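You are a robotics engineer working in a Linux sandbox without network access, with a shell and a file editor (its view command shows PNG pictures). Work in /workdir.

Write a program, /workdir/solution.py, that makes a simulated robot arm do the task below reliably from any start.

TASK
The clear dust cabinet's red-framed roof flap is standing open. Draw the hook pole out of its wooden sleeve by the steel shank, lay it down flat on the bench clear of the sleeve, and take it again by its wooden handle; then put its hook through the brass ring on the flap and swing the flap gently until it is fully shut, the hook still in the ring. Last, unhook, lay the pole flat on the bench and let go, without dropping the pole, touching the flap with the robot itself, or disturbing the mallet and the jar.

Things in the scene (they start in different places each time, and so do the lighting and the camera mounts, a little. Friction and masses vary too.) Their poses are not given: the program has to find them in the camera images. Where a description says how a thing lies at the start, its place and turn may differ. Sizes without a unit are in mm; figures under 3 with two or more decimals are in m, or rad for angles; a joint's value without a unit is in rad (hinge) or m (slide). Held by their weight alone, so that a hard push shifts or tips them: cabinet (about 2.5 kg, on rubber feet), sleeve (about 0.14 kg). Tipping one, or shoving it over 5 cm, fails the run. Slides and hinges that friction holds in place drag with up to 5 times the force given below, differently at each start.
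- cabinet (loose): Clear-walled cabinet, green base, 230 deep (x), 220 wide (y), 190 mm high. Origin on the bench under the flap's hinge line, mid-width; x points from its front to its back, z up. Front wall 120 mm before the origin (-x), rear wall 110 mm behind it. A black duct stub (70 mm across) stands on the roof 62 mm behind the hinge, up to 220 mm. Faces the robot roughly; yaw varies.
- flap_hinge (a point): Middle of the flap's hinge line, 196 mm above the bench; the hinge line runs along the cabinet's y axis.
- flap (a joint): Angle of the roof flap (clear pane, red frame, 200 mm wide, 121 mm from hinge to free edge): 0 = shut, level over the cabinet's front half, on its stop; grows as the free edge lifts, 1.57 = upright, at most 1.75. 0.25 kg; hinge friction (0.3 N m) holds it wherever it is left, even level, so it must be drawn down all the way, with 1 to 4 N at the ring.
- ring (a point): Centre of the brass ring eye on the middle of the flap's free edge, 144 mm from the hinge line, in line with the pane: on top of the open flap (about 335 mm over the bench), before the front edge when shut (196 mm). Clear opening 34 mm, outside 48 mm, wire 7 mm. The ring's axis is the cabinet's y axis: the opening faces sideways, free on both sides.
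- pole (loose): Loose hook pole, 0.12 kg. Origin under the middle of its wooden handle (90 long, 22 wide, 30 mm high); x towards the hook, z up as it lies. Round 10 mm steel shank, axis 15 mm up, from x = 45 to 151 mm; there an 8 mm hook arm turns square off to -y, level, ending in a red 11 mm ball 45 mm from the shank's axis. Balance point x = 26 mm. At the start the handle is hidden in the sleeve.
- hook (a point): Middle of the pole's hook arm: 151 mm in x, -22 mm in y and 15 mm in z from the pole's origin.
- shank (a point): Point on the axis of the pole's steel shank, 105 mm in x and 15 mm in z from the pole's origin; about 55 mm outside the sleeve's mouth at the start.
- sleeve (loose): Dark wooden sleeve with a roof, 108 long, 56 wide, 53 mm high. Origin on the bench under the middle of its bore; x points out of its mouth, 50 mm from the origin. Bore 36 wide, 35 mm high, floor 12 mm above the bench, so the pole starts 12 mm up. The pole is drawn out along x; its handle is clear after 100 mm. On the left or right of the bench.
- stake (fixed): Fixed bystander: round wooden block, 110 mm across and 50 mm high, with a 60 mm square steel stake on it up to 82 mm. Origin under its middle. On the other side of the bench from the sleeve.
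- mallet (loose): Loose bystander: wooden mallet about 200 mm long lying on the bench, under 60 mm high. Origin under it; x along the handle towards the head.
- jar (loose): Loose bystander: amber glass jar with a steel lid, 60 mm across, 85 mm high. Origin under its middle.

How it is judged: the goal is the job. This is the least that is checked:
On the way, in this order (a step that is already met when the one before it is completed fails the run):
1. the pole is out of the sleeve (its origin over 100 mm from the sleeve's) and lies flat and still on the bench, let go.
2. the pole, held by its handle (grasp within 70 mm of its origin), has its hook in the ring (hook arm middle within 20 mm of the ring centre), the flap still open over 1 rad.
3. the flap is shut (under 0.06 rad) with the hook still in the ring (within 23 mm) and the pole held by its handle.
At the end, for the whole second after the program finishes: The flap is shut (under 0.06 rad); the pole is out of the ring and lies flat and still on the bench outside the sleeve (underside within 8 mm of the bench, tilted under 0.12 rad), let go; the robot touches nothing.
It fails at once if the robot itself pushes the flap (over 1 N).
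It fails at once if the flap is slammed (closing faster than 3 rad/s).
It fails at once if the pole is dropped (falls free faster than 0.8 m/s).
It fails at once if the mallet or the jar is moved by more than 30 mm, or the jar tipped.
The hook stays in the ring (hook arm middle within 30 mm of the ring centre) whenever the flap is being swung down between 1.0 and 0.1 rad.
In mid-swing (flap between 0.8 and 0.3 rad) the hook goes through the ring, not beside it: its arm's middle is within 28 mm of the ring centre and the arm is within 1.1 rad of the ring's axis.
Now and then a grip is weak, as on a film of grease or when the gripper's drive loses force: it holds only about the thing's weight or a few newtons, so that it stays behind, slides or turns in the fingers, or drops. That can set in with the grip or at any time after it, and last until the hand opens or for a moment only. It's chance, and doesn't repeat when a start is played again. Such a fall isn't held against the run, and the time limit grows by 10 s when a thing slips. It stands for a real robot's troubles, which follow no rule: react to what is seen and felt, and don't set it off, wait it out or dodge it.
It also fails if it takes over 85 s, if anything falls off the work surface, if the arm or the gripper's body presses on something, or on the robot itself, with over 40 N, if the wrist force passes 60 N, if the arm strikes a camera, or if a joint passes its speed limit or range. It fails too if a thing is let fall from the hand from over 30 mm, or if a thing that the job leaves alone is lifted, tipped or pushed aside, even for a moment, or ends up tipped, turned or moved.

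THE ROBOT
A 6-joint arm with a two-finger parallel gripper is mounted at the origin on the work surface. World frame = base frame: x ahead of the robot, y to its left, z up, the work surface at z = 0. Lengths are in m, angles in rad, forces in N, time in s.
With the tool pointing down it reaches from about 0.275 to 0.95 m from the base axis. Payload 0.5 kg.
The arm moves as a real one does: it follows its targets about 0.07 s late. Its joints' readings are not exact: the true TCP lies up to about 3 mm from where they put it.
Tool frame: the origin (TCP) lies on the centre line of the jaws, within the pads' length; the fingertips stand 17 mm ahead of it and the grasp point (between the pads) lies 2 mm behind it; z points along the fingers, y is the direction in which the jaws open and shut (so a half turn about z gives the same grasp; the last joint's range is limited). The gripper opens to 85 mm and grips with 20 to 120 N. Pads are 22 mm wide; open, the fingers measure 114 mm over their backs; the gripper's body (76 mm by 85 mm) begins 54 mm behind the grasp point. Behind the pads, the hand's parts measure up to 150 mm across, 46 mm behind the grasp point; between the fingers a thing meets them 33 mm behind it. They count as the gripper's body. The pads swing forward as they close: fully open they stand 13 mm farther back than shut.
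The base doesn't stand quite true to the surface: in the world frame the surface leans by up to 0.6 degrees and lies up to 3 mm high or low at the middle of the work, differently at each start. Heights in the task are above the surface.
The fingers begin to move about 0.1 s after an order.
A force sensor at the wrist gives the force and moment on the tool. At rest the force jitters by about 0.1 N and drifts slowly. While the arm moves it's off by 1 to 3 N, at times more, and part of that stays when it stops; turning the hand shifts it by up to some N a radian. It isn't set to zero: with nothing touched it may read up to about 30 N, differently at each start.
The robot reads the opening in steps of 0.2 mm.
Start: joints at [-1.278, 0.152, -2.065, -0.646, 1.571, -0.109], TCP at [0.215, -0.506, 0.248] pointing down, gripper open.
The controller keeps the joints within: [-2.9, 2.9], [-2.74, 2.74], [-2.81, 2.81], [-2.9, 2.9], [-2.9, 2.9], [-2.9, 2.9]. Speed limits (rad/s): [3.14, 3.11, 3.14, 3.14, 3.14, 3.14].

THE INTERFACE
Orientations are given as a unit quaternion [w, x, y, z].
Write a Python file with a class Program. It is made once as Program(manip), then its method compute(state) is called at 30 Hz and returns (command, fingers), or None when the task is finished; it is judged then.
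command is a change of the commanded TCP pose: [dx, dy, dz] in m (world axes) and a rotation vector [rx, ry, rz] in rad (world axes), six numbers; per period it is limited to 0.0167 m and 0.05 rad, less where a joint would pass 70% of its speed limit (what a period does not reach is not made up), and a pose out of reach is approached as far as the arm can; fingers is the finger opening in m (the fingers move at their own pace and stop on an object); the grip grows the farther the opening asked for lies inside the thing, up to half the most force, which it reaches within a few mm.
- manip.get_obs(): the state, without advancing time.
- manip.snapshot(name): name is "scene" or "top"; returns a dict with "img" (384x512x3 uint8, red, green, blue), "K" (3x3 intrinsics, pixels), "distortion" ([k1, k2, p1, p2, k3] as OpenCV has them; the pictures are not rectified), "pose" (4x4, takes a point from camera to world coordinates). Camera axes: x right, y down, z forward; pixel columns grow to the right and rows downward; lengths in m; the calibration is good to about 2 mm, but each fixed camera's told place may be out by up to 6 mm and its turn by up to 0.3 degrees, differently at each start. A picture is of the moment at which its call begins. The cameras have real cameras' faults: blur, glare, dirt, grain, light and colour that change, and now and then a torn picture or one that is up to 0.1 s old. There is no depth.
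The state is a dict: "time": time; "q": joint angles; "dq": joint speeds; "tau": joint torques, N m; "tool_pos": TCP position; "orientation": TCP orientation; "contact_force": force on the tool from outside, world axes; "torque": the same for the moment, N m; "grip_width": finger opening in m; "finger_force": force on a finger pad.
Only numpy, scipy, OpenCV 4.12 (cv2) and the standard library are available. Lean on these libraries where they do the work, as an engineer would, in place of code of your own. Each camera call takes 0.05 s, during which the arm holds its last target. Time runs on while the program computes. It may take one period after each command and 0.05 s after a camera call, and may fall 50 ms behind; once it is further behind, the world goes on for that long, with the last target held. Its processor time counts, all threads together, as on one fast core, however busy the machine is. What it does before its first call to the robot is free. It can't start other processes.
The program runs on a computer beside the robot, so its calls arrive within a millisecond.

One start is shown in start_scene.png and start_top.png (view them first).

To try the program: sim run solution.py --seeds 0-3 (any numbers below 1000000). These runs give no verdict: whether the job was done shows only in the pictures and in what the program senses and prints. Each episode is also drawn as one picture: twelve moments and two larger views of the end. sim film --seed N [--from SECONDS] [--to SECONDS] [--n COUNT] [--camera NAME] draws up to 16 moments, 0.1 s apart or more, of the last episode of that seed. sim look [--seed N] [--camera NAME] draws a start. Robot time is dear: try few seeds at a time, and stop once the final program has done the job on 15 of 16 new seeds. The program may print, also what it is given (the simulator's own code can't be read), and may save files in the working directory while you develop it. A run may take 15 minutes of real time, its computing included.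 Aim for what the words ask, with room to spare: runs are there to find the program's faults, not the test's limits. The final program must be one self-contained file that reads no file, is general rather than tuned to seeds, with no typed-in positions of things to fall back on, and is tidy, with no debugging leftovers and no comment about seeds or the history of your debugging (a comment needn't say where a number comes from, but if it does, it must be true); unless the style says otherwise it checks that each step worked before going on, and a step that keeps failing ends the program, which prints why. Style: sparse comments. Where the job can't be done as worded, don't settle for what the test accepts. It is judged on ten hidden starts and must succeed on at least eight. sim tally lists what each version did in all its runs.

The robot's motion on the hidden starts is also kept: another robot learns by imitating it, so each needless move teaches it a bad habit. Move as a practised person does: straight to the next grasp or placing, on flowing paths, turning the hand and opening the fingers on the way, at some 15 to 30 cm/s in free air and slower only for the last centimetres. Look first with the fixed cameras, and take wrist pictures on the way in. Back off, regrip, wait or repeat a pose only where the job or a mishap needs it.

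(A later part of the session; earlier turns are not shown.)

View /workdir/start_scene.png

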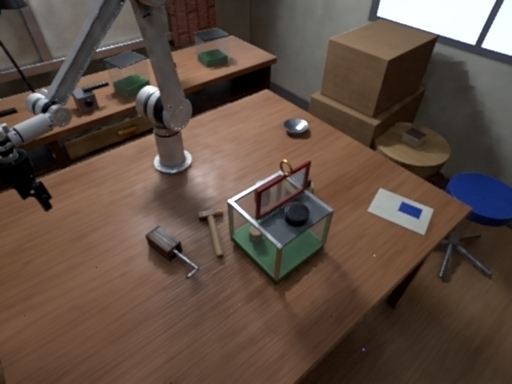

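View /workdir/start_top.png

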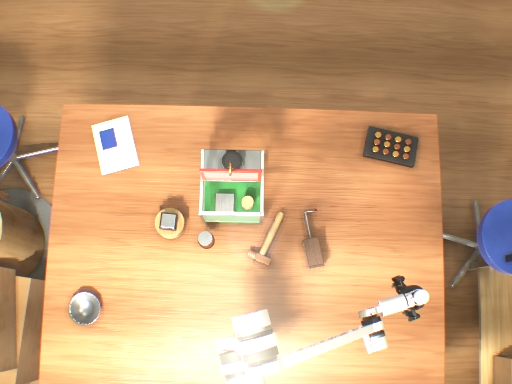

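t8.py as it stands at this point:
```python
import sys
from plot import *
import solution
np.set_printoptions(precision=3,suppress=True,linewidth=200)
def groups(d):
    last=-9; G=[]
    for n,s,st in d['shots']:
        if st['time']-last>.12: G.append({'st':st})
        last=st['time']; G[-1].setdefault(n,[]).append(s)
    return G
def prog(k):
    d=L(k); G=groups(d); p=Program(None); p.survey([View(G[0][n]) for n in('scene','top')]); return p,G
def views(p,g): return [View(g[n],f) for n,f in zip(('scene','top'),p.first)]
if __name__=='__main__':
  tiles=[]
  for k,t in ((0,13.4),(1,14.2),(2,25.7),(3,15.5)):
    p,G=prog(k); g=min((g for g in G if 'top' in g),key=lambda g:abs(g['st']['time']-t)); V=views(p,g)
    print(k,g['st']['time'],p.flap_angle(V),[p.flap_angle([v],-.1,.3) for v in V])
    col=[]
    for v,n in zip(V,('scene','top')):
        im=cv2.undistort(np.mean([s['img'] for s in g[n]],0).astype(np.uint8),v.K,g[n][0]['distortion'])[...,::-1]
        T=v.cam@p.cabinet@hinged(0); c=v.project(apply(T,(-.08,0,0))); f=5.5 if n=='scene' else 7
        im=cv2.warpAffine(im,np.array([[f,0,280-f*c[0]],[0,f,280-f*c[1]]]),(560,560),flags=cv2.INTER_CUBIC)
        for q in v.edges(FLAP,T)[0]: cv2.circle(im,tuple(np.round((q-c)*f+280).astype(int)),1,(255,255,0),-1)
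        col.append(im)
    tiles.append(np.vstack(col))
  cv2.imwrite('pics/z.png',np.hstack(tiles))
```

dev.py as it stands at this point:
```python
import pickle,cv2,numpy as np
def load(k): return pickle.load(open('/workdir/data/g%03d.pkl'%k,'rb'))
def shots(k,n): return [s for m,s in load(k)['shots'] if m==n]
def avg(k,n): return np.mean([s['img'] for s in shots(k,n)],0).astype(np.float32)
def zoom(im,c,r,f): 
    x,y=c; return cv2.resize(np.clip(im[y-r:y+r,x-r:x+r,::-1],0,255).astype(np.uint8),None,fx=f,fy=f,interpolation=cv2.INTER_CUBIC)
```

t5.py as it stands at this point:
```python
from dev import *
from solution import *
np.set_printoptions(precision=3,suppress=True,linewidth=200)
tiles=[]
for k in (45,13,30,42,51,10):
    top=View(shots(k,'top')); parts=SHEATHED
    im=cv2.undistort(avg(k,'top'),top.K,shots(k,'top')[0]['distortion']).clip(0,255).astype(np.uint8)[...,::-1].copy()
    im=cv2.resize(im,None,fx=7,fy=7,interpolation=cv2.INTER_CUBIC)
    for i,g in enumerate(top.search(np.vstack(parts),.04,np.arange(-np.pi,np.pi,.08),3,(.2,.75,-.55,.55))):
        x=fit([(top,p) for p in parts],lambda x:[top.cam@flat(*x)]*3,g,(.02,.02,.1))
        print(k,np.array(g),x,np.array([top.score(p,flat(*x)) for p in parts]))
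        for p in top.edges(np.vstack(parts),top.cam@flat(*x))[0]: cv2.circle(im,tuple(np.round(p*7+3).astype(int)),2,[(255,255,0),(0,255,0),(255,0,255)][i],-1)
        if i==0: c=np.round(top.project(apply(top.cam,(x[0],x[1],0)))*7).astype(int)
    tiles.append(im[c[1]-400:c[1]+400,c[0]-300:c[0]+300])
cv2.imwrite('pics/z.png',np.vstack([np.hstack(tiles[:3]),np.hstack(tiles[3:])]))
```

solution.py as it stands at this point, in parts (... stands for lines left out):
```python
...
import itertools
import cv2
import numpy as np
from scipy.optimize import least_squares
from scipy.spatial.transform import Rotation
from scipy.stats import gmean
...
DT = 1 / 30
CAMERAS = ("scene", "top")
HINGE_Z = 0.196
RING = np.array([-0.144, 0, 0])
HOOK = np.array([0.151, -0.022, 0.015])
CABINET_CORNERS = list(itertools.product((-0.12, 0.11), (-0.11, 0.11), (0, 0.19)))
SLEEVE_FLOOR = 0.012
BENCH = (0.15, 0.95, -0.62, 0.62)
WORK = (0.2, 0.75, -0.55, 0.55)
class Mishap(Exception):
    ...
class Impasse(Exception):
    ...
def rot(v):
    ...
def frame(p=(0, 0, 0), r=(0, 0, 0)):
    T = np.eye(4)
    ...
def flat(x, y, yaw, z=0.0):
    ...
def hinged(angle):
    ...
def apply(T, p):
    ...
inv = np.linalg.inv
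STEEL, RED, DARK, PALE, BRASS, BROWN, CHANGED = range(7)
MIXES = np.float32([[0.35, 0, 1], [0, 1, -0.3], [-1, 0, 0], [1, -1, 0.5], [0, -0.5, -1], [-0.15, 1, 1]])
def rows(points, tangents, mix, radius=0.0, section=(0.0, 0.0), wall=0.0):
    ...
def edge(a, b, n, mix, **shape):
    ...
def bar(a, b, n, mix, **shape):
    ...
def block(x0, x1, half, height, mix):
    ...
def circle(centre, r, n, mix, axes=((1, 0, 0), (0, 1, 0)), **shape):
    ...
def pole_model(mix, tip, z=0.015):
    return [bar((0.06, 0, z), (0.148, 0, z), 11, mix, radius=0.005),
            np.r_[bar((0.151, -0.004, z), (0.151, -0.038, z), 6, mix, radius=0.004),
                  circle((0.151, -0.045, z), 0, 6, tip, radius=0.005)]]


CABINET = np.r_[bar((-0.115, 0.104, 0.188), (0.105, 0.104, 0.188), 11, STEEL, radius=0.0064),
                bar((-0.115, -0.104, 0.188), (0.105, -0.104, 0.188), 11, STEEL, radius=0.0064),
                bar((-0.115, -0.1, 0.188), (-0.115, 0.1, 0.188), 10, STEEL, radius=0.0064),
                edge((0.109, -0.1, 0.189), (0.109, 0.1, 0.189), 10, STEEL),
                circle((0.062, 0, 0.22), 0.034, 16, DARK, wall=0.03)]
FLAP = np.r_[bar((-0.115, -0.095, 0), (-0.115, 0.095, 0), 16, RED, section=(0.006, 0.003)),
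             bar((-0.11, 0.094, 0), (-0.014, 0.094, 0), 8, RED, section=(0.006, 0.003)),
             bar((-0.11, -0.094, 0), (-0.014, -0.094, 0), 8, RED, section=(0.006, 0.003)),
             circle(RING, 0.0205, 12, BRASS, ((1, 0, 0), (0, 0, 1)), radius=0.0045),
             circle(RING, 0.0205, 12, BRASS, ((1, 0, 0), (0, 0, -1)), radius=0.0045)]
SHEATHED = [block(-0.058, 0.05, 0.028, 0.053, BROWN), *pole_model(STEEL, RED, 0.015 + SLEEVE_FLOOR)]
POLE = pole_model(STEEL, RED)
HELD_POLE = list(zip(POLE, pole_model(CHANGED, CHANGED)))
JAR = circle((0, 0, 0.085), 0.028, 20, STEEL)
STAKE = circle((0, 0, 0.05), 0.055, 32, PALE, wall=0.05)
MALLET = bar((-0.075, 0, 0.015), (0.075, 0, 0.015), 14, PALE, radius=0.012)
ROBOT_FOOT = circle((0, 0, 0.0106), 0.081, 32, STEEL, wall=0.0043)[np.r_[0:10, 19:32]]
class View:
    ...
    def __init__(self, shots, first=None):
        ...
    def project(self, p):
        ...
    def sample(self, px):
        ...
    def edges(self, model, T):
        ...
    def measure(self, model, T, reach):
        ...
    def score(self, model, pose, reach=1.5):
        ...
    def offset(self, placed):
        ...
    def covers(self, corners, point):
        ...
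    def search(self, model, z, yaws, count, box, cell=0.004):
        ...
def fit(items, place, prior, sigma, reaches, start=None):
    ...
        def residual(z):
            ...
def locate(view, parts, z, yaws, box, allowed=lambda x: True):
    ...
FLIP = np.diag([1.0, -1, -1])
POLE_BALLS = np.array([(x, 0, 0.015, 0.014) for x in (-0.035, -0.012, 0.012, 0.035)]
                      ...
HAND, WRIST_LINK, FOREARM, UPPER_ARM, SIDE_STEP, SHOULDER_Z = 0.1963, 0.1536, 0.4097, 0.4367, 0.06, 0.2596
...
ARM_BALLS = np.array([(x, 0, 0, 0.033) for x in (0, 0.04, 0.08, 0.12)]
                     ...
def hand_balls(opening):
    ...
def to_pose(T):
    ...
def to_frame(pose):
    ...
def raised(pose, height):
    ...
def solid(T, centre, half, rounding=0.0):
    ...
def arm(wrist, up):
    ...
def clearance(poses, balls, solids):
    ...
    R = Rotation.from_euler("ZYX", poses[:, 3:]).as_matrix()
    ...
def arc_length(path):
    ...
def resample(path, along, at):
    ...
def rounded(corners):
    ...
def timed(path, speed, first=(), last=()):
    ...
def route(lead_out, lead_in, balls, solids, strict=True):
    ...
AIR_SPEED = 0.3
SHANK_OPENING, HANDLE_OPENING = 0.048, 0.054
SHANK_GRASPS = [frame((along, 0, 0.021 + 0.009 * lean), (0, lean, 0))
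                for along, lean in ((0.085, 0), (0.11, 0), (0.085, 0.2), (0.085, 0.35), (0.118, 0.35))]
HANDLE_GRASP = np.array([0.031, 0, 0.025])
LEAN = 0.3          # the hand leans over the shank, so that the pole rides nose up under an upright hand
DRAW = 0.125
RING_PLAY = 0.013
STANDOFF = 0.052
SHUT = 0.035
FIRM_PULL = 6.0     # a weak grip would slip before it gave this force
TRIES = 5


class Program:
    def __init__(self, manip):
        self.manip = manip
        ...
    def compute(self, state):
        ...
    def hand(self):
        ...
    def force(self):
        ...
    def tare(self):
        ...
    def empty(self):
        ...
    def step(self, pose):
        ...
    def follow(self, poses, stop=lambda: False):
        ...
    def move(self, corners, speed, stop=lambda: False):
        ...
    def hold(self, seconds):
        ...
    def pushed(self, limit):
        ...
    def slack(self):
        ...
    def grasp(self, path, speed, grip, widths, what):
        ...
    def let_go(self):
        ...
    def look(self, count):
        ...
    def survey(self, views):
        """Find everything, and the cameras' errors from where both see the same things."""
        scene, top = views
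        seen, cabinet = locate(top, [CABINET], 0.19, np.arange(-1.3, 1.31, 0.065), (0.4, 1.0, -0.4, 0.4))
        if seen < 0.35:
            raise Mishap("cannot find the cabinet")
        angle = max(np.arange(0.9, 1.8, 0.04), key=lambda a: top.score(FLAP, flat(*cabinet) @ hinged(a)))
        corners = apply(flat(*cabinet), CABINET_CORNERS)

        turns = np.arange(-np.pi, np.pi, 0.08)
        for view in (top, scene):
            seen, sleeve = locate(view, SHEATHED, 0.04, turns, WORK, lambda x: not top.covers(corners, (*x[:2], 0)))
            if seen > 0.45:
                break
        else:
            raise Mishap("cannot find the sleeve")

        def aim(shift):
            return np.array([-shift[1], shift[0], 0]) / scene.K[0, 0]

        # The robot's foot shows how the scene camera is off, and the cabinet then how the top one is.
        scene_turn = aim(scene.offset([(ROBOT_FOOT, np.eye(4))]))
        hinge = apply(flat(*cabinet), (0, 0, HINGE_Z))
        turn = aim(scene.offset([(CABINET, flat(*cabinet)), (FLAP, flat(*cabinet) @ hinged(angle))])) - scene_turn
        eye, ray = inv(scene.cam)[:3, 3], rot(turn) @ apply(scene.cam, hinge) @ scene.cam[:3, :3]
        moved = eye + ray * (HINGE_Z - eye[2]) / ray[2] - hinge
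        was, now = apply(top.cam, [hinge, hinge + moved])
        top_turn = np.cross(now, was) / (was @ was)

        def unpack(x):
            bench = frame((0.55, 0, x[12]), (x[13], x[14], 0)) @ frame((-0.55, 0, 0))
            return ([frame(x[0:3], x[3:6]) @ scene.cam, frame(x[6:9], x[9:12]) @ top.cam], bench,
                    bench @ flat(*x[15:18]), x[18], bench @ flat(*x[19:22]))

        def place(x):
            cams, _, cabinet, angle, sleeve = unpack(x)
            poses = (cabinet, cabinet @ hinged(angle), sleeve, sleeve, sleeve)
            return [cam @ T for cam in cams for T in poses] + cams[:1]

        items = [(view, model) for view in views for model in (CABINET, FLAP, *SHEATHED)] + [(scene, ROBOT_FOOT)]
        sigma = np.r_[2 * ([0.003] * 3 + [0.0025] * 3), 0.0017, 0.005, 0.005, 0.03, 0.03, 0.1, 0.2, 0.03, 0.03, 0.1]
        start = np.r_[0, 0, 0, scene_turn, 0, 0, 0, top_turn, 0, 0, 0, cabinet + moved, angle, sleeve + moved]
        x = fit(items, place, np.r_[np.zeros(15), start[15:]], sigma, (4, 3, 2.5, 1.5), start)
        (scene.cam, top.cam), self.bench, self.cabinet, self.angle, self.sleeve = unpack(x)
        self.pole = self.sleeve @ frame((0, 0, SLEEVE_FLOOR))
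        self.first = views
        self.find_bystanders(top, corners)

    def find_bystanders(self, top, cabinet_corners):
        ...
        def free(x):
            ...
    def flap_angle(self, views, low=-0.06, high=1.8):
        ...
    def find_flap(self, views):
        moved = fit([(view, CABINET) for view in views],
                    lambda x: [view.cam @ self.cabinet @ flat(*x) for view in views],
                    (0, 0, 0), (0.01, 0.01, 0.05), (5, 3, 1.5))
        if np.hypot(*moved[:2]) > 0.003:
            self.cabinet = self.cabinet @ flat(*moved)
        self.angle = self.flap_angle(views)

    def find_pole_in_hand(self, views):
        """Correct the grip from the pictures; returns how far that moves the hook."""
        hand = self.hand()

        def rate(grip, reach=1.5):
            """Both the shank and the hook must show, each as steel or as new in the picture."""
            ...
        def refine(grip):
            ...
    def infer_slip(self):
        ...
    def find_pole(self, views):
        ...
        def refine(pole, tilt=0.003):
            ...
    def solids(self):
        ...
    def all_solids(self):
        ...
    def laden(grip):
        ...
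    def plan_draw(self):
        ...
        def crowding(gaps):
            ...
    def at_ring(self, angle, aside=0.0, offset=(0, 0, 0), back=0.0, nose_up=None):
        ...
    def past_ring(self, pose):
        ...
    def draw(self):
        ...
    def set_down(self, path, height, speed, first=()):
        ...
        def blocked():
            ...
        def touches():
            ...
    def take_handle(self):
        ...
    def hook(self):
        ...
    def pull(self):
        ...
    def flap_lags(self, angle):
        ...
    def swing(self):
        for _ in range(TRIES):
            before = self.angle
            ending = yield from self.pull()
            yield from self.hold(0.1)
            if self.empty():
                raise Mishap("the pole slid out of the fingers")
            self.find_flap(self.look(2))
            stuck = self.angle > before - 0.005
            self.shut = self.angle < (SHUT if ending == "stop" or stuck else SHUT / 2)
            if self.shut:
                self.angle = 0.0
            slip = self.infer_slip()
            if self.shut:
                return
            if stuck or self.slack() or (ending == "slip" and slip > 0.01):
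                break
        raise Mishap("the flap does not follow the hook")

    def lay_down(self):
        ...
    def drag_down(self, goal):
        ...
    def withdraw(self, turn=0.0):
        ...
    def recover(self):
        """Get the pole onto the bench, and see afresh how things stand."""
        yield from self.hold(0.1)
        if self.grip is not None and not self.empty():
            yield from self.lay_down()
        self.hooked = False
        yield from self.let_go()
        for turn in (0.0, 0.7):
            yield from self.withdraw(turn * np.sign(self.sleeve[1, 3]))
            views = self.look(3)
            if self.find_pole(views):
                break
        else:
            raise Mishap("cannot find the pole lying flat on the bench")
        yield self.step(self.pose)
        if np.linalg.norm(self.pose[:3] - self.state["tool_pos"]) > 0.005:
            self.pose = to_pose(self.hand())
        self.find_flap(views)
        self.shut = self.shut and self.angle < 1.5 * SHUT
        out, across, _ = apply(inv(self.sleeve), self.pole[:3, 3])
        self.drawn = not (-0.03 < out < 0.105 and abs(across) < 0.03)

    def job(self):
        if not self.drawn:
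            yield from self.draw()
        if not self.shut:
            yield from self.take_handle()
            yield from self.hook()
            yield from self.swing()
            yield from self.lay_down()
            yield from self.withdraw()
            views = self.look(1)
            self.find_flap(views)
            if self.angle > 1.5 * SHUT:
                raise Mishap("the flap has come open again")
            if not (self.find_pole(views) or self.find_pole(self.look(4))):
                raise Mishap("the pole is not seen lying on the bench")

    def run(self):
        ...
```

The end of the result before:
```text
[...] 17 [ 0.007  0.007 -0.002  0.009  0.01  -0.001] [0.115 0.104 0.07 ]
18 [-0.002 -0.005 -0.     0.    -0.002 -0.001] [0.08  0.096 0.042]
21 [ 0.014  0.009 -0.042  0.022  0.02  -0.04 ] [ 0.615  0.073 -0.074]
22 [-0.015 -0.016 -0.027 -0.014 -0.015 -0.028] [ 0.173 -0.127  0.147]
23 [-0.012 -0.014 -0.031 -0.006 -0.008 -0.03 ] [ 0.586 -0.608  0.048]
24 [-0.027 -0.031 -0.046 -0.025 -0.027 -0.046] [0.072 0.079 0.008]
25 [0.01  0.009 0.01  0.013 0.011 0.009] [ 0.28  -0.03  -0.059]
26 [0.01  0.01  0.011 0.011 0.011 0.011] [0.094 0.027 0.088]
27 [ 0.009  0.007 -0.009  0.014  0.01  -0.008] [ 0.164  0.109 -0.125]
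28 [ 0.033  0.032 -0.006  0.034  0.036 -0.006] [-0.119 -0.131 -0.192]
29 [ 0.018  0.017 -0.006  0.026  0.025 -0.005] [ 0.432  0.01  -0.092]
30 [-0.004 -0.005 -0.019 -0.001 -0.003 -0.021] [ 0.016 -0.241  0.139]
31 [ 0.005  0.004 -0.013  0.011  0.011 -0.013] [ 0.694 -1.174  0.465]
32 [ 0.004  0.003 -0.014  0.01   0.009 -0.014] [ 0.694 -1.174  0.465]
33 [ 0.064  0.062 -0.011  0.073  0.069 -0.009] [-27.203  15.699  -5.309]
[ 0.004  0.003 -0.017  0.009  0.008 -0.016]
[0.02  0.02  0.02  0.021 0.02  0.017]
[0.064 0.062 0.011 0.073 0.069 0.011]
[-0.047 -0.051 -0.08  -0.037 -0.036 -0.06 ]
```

```bash
cd /workdir && cat > t26.py <<'E'
from t8 import *
def ang(p,V,F,sg):
    a=max(np.arange(-.06,1.8,.04),key=lambda a:sum(v.score(FLAP,p.cabinet@hinged(a),2) for v in V))
    return fit([(v,F) for v in V],lambda x:[frame((*x[1+2*i:3+2*i],0))@v.cam@p.cabinet@hinged(x[0]) for i,v in enumerate(V)],[a,0,0,0,0],[.1]+4*[sg],(2.5,2,1.5))[0]
D=[]
for k in range(1,34):
    try: p,G=prog(k)
    except Exception: continue
    g=G[-1]
    if 'top' not in g or 'scene' not in g: continue
    V=views(p,g)
    if p.flap_angle(V)<.12: D.append((p,V))
for x in(-.009,-.0105,-.012):
  F=np.r_[FLAP,bar((x,-.09,0),(x,.09,0),16,RED,section=(.006,.003))]
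  for sg in(.0003,.0006,.0012,.004):
    r=np.array([ang(p,V,F,sg) for p,V in D]); print(x,sg,'%.3f %.3f %.3f %.3f last %.3f'%(r.mean(),r.std(),r.min(),r.max(),r[-1]))
p,G=prog(33); V=p.first; col=[]
for v,n in zip(V,('scene','top')):
    im=cv2.undistort(np.mean([s['img'] for s in G[0][n]],0).astype(np.uint8),v.K,G[0][n][0]['distortion'])[...,::-1]
    T=v.cam@p.cabinet@hinged(p.angle); c=v.project(apply(v.cam@p.cabinet,(-.0,0,.22))); f=7
    im=cv2.warpAffine(im,np.array([[f,0,450-f*c[0]],[0,f,450-f*c[1]]]),(900,900),flags=cv2.INTER_CUBIC)
    for q in v.edges(FLAP,T)[0]: cv2.circle(im,tuple(np.round((q-c)*f+450).astype(int)),2,(255,255,0),-1)
    for q in v.edges(CABINET,v.cam@p.cabinet)[0]: cv2.circle(im,tuple(np.round((q-c)*f+450).astype(int)),2,(0,255,255),-1)
    col.append(im); print(v.cam@G[0][n][0]['pose'])
cv2.imwrite('pics/z.png',np.hstack(col))
E
export OMP_NUM_THREADS=1 OPENBLAS_NUM_THREADS=1; python t26.py
```

View /workdir/pics/z.png

```text
-0.009 0.0003 0.006 0.018 -0.038 0.059 last 0.059
-0.009 0.0006 0.008 0.018 -0.026 0.060 last 0.060
-0.009 0.0012 0.004 0.017 -0.021 0.053 last 0.053
-0.009 0.004 -0.005 0.017 -0.050 0.043 last 0.009
-0.0105 0.0003 0.004 0.019 -0.043 0.059 last 0.059
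-0.0105 0.0006 0.003 0.018 -0.041 0.053 last 0.053
-0.0105 0.0012 -0.003 0.017 -0.041 0.028 last 0.025
-0.0105 0.004 -0.014 0.021 -0.082 0.019 last -0.009
-0.012 0.0003 0.004 0.020 -0.047 0.061 last 0.061
-0.012 0.0006 0.001 0.019 -0.050 0.049 last 0.049
-0.012 0.0012 -0.008 0.019 -0.056 0.020 last 0.017
-0.012 0.004 -0.017 0.023 -0.073 0.022 last -0.008
[[ 1.    -0.001  0.     0.   ]
 [ 0.001  1.     0.001 -0.001]
 [-0.    -0.001  1.    -0.001]
 [ 0.     0.     0.     1.   ]]
[[ 1.     0.    -0.    -0.   ]
 [-0.     1.     0.002  0.001]
 [ 0.    -0.002  1.    -0.001]
 [ 0.     0.     0.     1.   ]]
```

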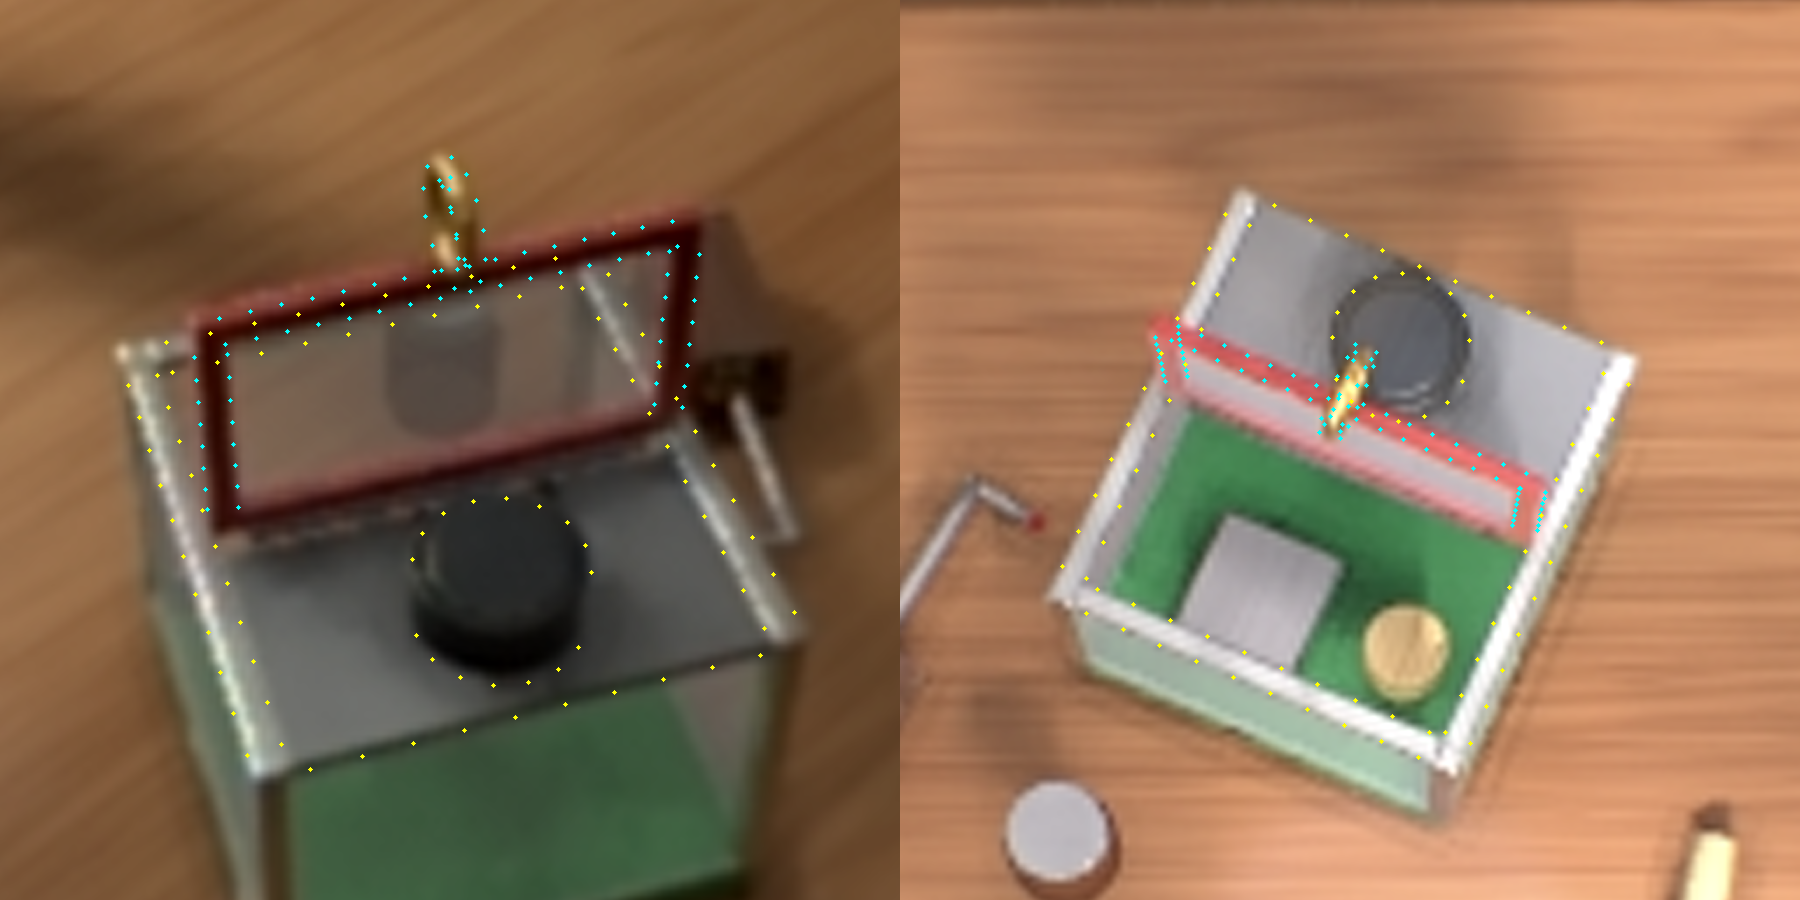

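```bash
cd /workdir && python - <<'E'
s=open('solution.py').read()
def r(a,b):
    global s
    assert s.count(a)==1,a
    s=s.replace(a,b)
r("""SHEATHED = [""","""WHOLE_FLAP = np.r_[FLAP, bar((-0.0105, -0.09, 0), (-0.0105, 0.09, 0), 16, RED, section=(0.006, 0.003))]
SHEATHED = [""")
r("""        self.angle = self.flap_angle(views)
""","""        self.angle = self.flap_angle(views)
        if self.angle < 0.2:
            # Letting each picture shift makes the flap's own hinge side the reference for small angles.
            self.angle = fit([(view, WHOLE_FLAP) for view in views],
                             lambda x: [frame((*shift, 0)) @ view.cam @ self.cabinet @ hinged(x[0])
                                        for view, shift in zip(views, x[1:].reshape(-1, 2))],
                             [self.angle, 0, 0, 0, 0], [0.1] + 4 * [0.0013], (2.5, 2, 1.5))[0]
""")
r("""SHUT = 0.035
""","""# The angle that the pictures may show for a shut flap, by (its stop was felt, it would move no further).
SHUT = {(False, False): 0.02, (False, True): 0.035, (True, False): 0.045, (True, True): 0.1}
REOPENED = 0.045
""")
r("""            self.shut = self.angle < (SHUT if ending == "stop" or stuck else SHUT / 2)
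            if self.shut:
                self.angle = 0.0
""","""            self.shut = self.angle < SHUT[ending == "stop", stuck]
            if self.shut:
                self.seen_shut, self.angle = self.angle, 0.0
""")
r("self.shut and self.angle < 1.5 * SHUT","self.shut and self.angle < self.seen_shut + REOPENED")
r("if self.angle > 1.5 * SHUT:","if self.angle > self.seen_shut + REOPENED:")
open('solution.py','w').write(s)
E
cat > t27.py <<'E'
from t8 import *
import dev
for k in range(1,34):
    try: p,G=prog(k)
    except Exception: continue
    o=[]
    for g in G[1:]:
        if 'top' in g and 'scene' in g:
            p.find_flap(views(p,g))
            if p.angle<.2: o.append(p.angle)
    top=p.first[1]; p,G=prog(k); A=np.arange(.9,1.8,.04); sc=np.array([top.score(FLAP,p.cabinet@hinged(a)) for a in A])
    print(k,np.array(o[:8]),'init %.2f best %.2f other %.2f'%(p.angle,sc[abs(A-p.angle)<.07].max(),sc[abs(A-p.angle)>.1].max()))
o=[]
for k in range(57):
    p=Program(None)
    try: p.survey([View(dev.shots(k,n)) for n in('scene','top')])
    except Mishap: continue
    top=p.first[1]; sc=np.array([top.score(FLAP,p.cabinet@hinged(a)) for a in A]); o.append((sc[abs(A-p.angle)<.07].max()-sc[abs(A-p.angle)>.1].max(),p.flap_angle(p.first)-p.angle))
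print(np.array(o).T)
E
export OMP_NUM_THREADS=1 OPENBLAS_NUM_THREADS=1; python t27.py
```

```text
1 [0.006 0.001] init 1.28 best 0.65 other 0.14
2 [0.005 0.12  0.028] init 1.47 best 0.59 other 0.41
3 [-0.018 -0.01 ] init 1.23 best 0.35 other 0.21
4 [0.014 0.021] init 1.26 best 0.57 other 0.23
5 [ 0.001 -0.003] init 1.47 best 0.59 other 0.41
6 [-0.028 -0.04 ] init 1.40 best 0.49 other 0.26
8 [-0.04  -0.045] init 1.51 best 0.52 other 0.39
9 [-0.002  0.001] init 1.37 best 0.47 other 0.24
10 [0.002 0.003] init 1.64 best 0.63 other 0.36
11 [] init 1.54 best 0.66 other 0.37
12 [0.015 0.004] init 1.60 best 0.75 other 0.45
13 [-0.018 -0.022] init 1.41 best 0.51 other 0.23
14 [0.013 0.015] init 1.43 best 0.49 other 0.42
15 [-0.013 -0.019] init 1.64 best 0.65 other 0.37
16 [-0.003 -0.003] init 1.45 best 0.63 other 0.36
17 [0.012 0.004] init 1.60 best 0.75 other 0.45
18 [-0.002  0.006] init 1.54 best 0.66 other 0.37
19 [] init 1.41 best 0.51 other 0.23
20 [] init 1.36 best 0.49 other 0.24
21 [-0.002 -0.016] init 1.50 best 0.54 other 0.33
22 [-0.013 -0.018] init 1.35 best 0.53 other 0.18
23 [-0.019 -0.023] init 1.36 best 0.49 other 0.24
24 [-0.035 -0.035] init 1.48 best 0.66 other 0.37
25 [0.012 0.012] init 1.37 best 0.56 other 0.22
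26 [0.001 0.018] init 1.54 best 0.68 other 0.33
27 [-0.    -0.002] init 1.37 best 0.57 other 0.20
28 [-0.001  0.006] init 1.23 best 0.37 other 0.17
29 [0.015 0.007] init 1.43 best 0.48 other 0.29
30 [-0.    -0.008] init 1.61 best 0.69 other 0.41
31 [-0.012 -0.008] init 1.58 best 0.68 other 0.39
32 [-0.01  -0.008] init 1.58 best 0.68 other 0.39
33 [0.023 0.022 0.017 0.018 0.019 0.016 0.017 0.019] init 1.55 best 0.52 other 0.41
[[ 0.36   0.11   0.163  0.399  0.501  0.242  0.263  0.122  0.368  0.186  0.233  0.187  0.341  0.127  0.238  0.155  0.295  0.356  0.33   0.286  0.154  0.237  0.265  0.159  0.139  0.323  0.311  0.303
   0.317  0.406  0.18   0.19   0.264  0.176  0.24   0.248  0.288  0.265  0.166  0.25   0.077  0.592  0.23   0.392  0.295  0.323  0.217  0.172  0.283  0.284  0.233  0.313  0.47   0.45   0.159  0.108]
 [ 0.     0.    -0.    -0.006  0.005 -0.001  0.    -0.     0.001  0.005 -0.004 -0.001 -0.004 -0.002  0.001  0.     0.004 -0.003 -0.001  0.002 -0.003  0.005 -0.002  0.002 -0.001 -0.002 -0.003  0.003
   0.003  0.001 -0.004  0.002  0.005  0.     0.013  0.    -0.001  0.002  0.001  0.005  0.003 -0.     0.001  0.022 -0.002 -0.002  0.004  0.007  0.001  0.003  0.001  0.001  0.01   0.    -0.003 -0.008]]
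```

```bash
cd /workdir && python - <<'E'
s=open('solution.py').read()
def r(a,b):
    global s
    assert s.count(a)==1,a
    s=s.replace(a,b)
r("""self.bench, self.cabinet, self.angle, self.sleeve = unpack(x)
""","""self.bench, self.cabinet, _, self.sleeve = unpack(x)
        self.angle = self.flap_angle(views, 0.9)
""")
open('solution.py','w').write(s)
E
awk 'length>120{print NR": "$0}' solution.py; sim run solution.py --seeds 300
```

```text
seed 300: ran (22.34 s, 0.42 s of it while the program computed)
  peaks (forces smoothed over 0.04 s; joint_speed as a share of its limit): {'wrist_N': 12.08, 'joint_speed': 0.34}
  printed:
    done: the flap is shut and the pole lies on the bench
seed 300 drawn, picture: /workdir/pics/film_97_300.png
1 run
```

View /workdir/pics/film_97_300.png

```bash
cd /workdir && sim tally | tail -5; sim run solution.py --seeds 310-313
```

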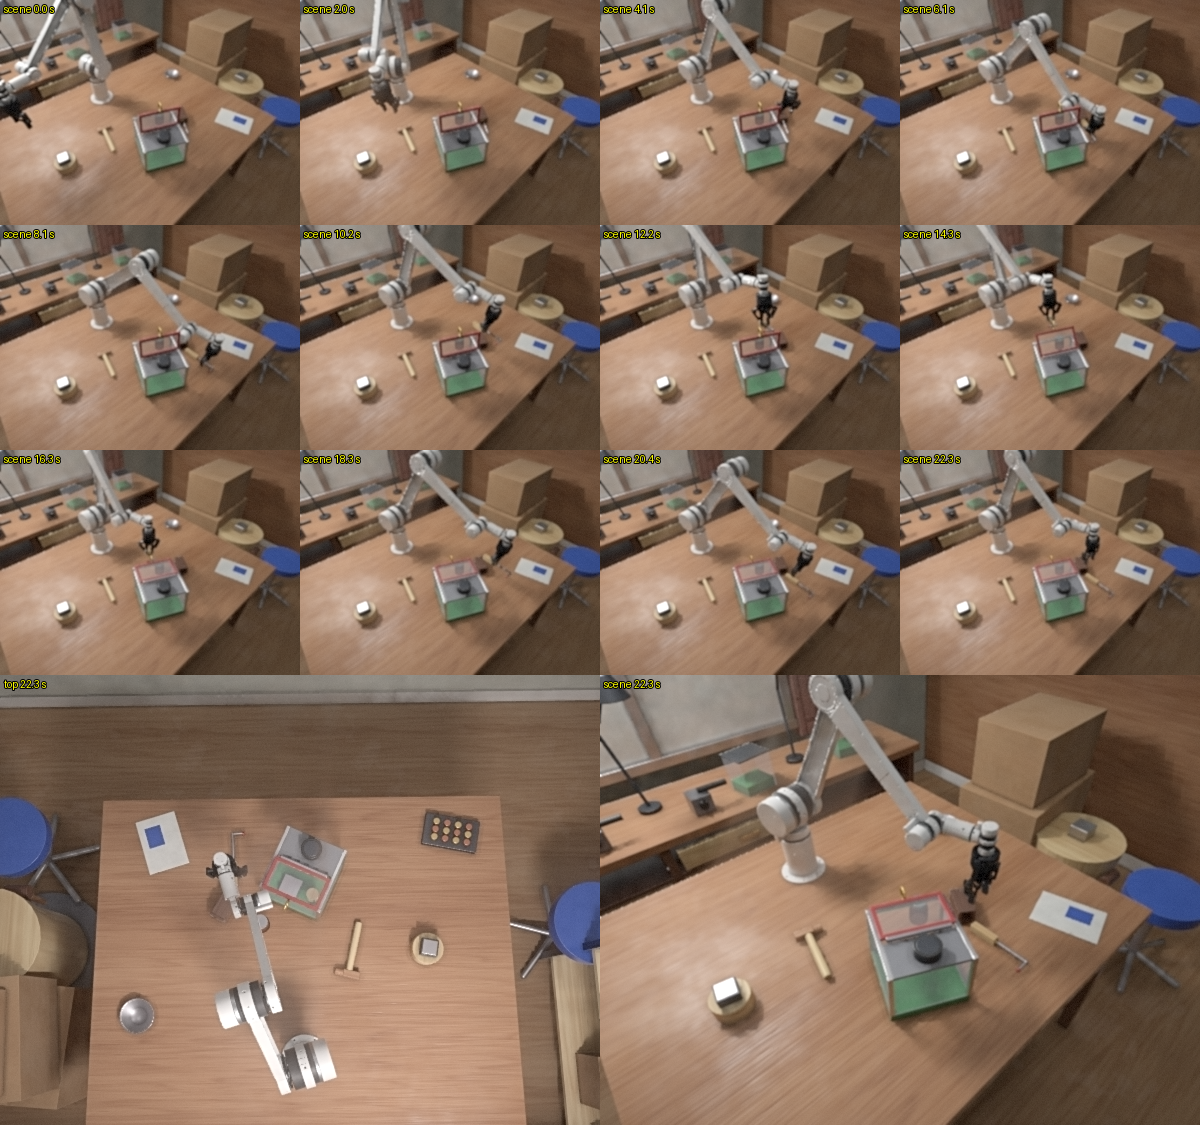

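```text
version 13, dbg.py: 8 runs, on seeds 200-207; peak wrist force 15 N, highest fall 0 mm, largest shift of a thing to be left alone 0 mm
version 14, dbg.py: 2 runs, on seeds 103,207; peak wrist force 7 N, highest fall 0 mm, largest shift of a thing to be left alone 0 mm
version 15, solution.py: 4 runs, on seeds 300-303; peak wrist force 10 N, highest fall 0 mm, largest shift of a thing to be left alone 0 mm
version 16, dbg.py: 1 runs, on seeds 300; peak wrist force 15 N, highest fall 0 mm, largest shift of a thing to be left alone 0 mm
version 17, solution.py as it stands: 1 runs, on seeds 300; peak wrist force 12 N, highest fall 0 mm, largest shift of a thing to be left alone 0 mm
seed 310: ran (21.6 s, 0.45 s of it while the program computed)
  peaks (forces smoothed over 0.04 s; joint_speed as a share of its limit): {'wrist_N': 12.19, 'joint_speed': 0.28}
  printed:
    done: the flap is shut and the pole lies on the bench
seed 311: ran (22.39 s, 0.46 s of it while the program computed)
  peaks (forces smoothed over 0.04 s; joint_speed as a share of its limit): {'wrist_N': 7.9, 'joint_speed': 0.27}
  printed:
    done: the flap is shut and the pole lies on the bench
seed 312: ran (20.83 s, 0.38 s of it while the program computed)
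  peaks (forces smoothed over 0.04 s; joint_speed as a share of its limit): {'wrist_N': 12.61, 'joint_speed': 0.26}
  printed:
    done: the flap is shut and the pole lies on the bench
seed 313: ran (21.47 s, 0.42 s of it while the program computed)
  peaks (forces smoothed over 0.04 s; joint_speed as a share of its limit): {'wrist_N': 10.99, 'joint_speed': 0.32}
  printed:
    done: the flap is shut and the pole lies on the bench
seed 310 drawn, picture: /workdir/pics/film_101_310.png
seed 311 drawn, picture: /workdir/pics/film_101_311.png
seed 312 drawn, picture: /workdir/pics/film_101_312.png
seed 313 drawn, picture: /workdir/pics/film_101_313.png
4 run
```

View /workdir/pics/film_101_310.png

View /workdir/pics/film_101_311.png

View /workdir/pics/film_101_312.png

View /workdir/pics/film_101_313.png

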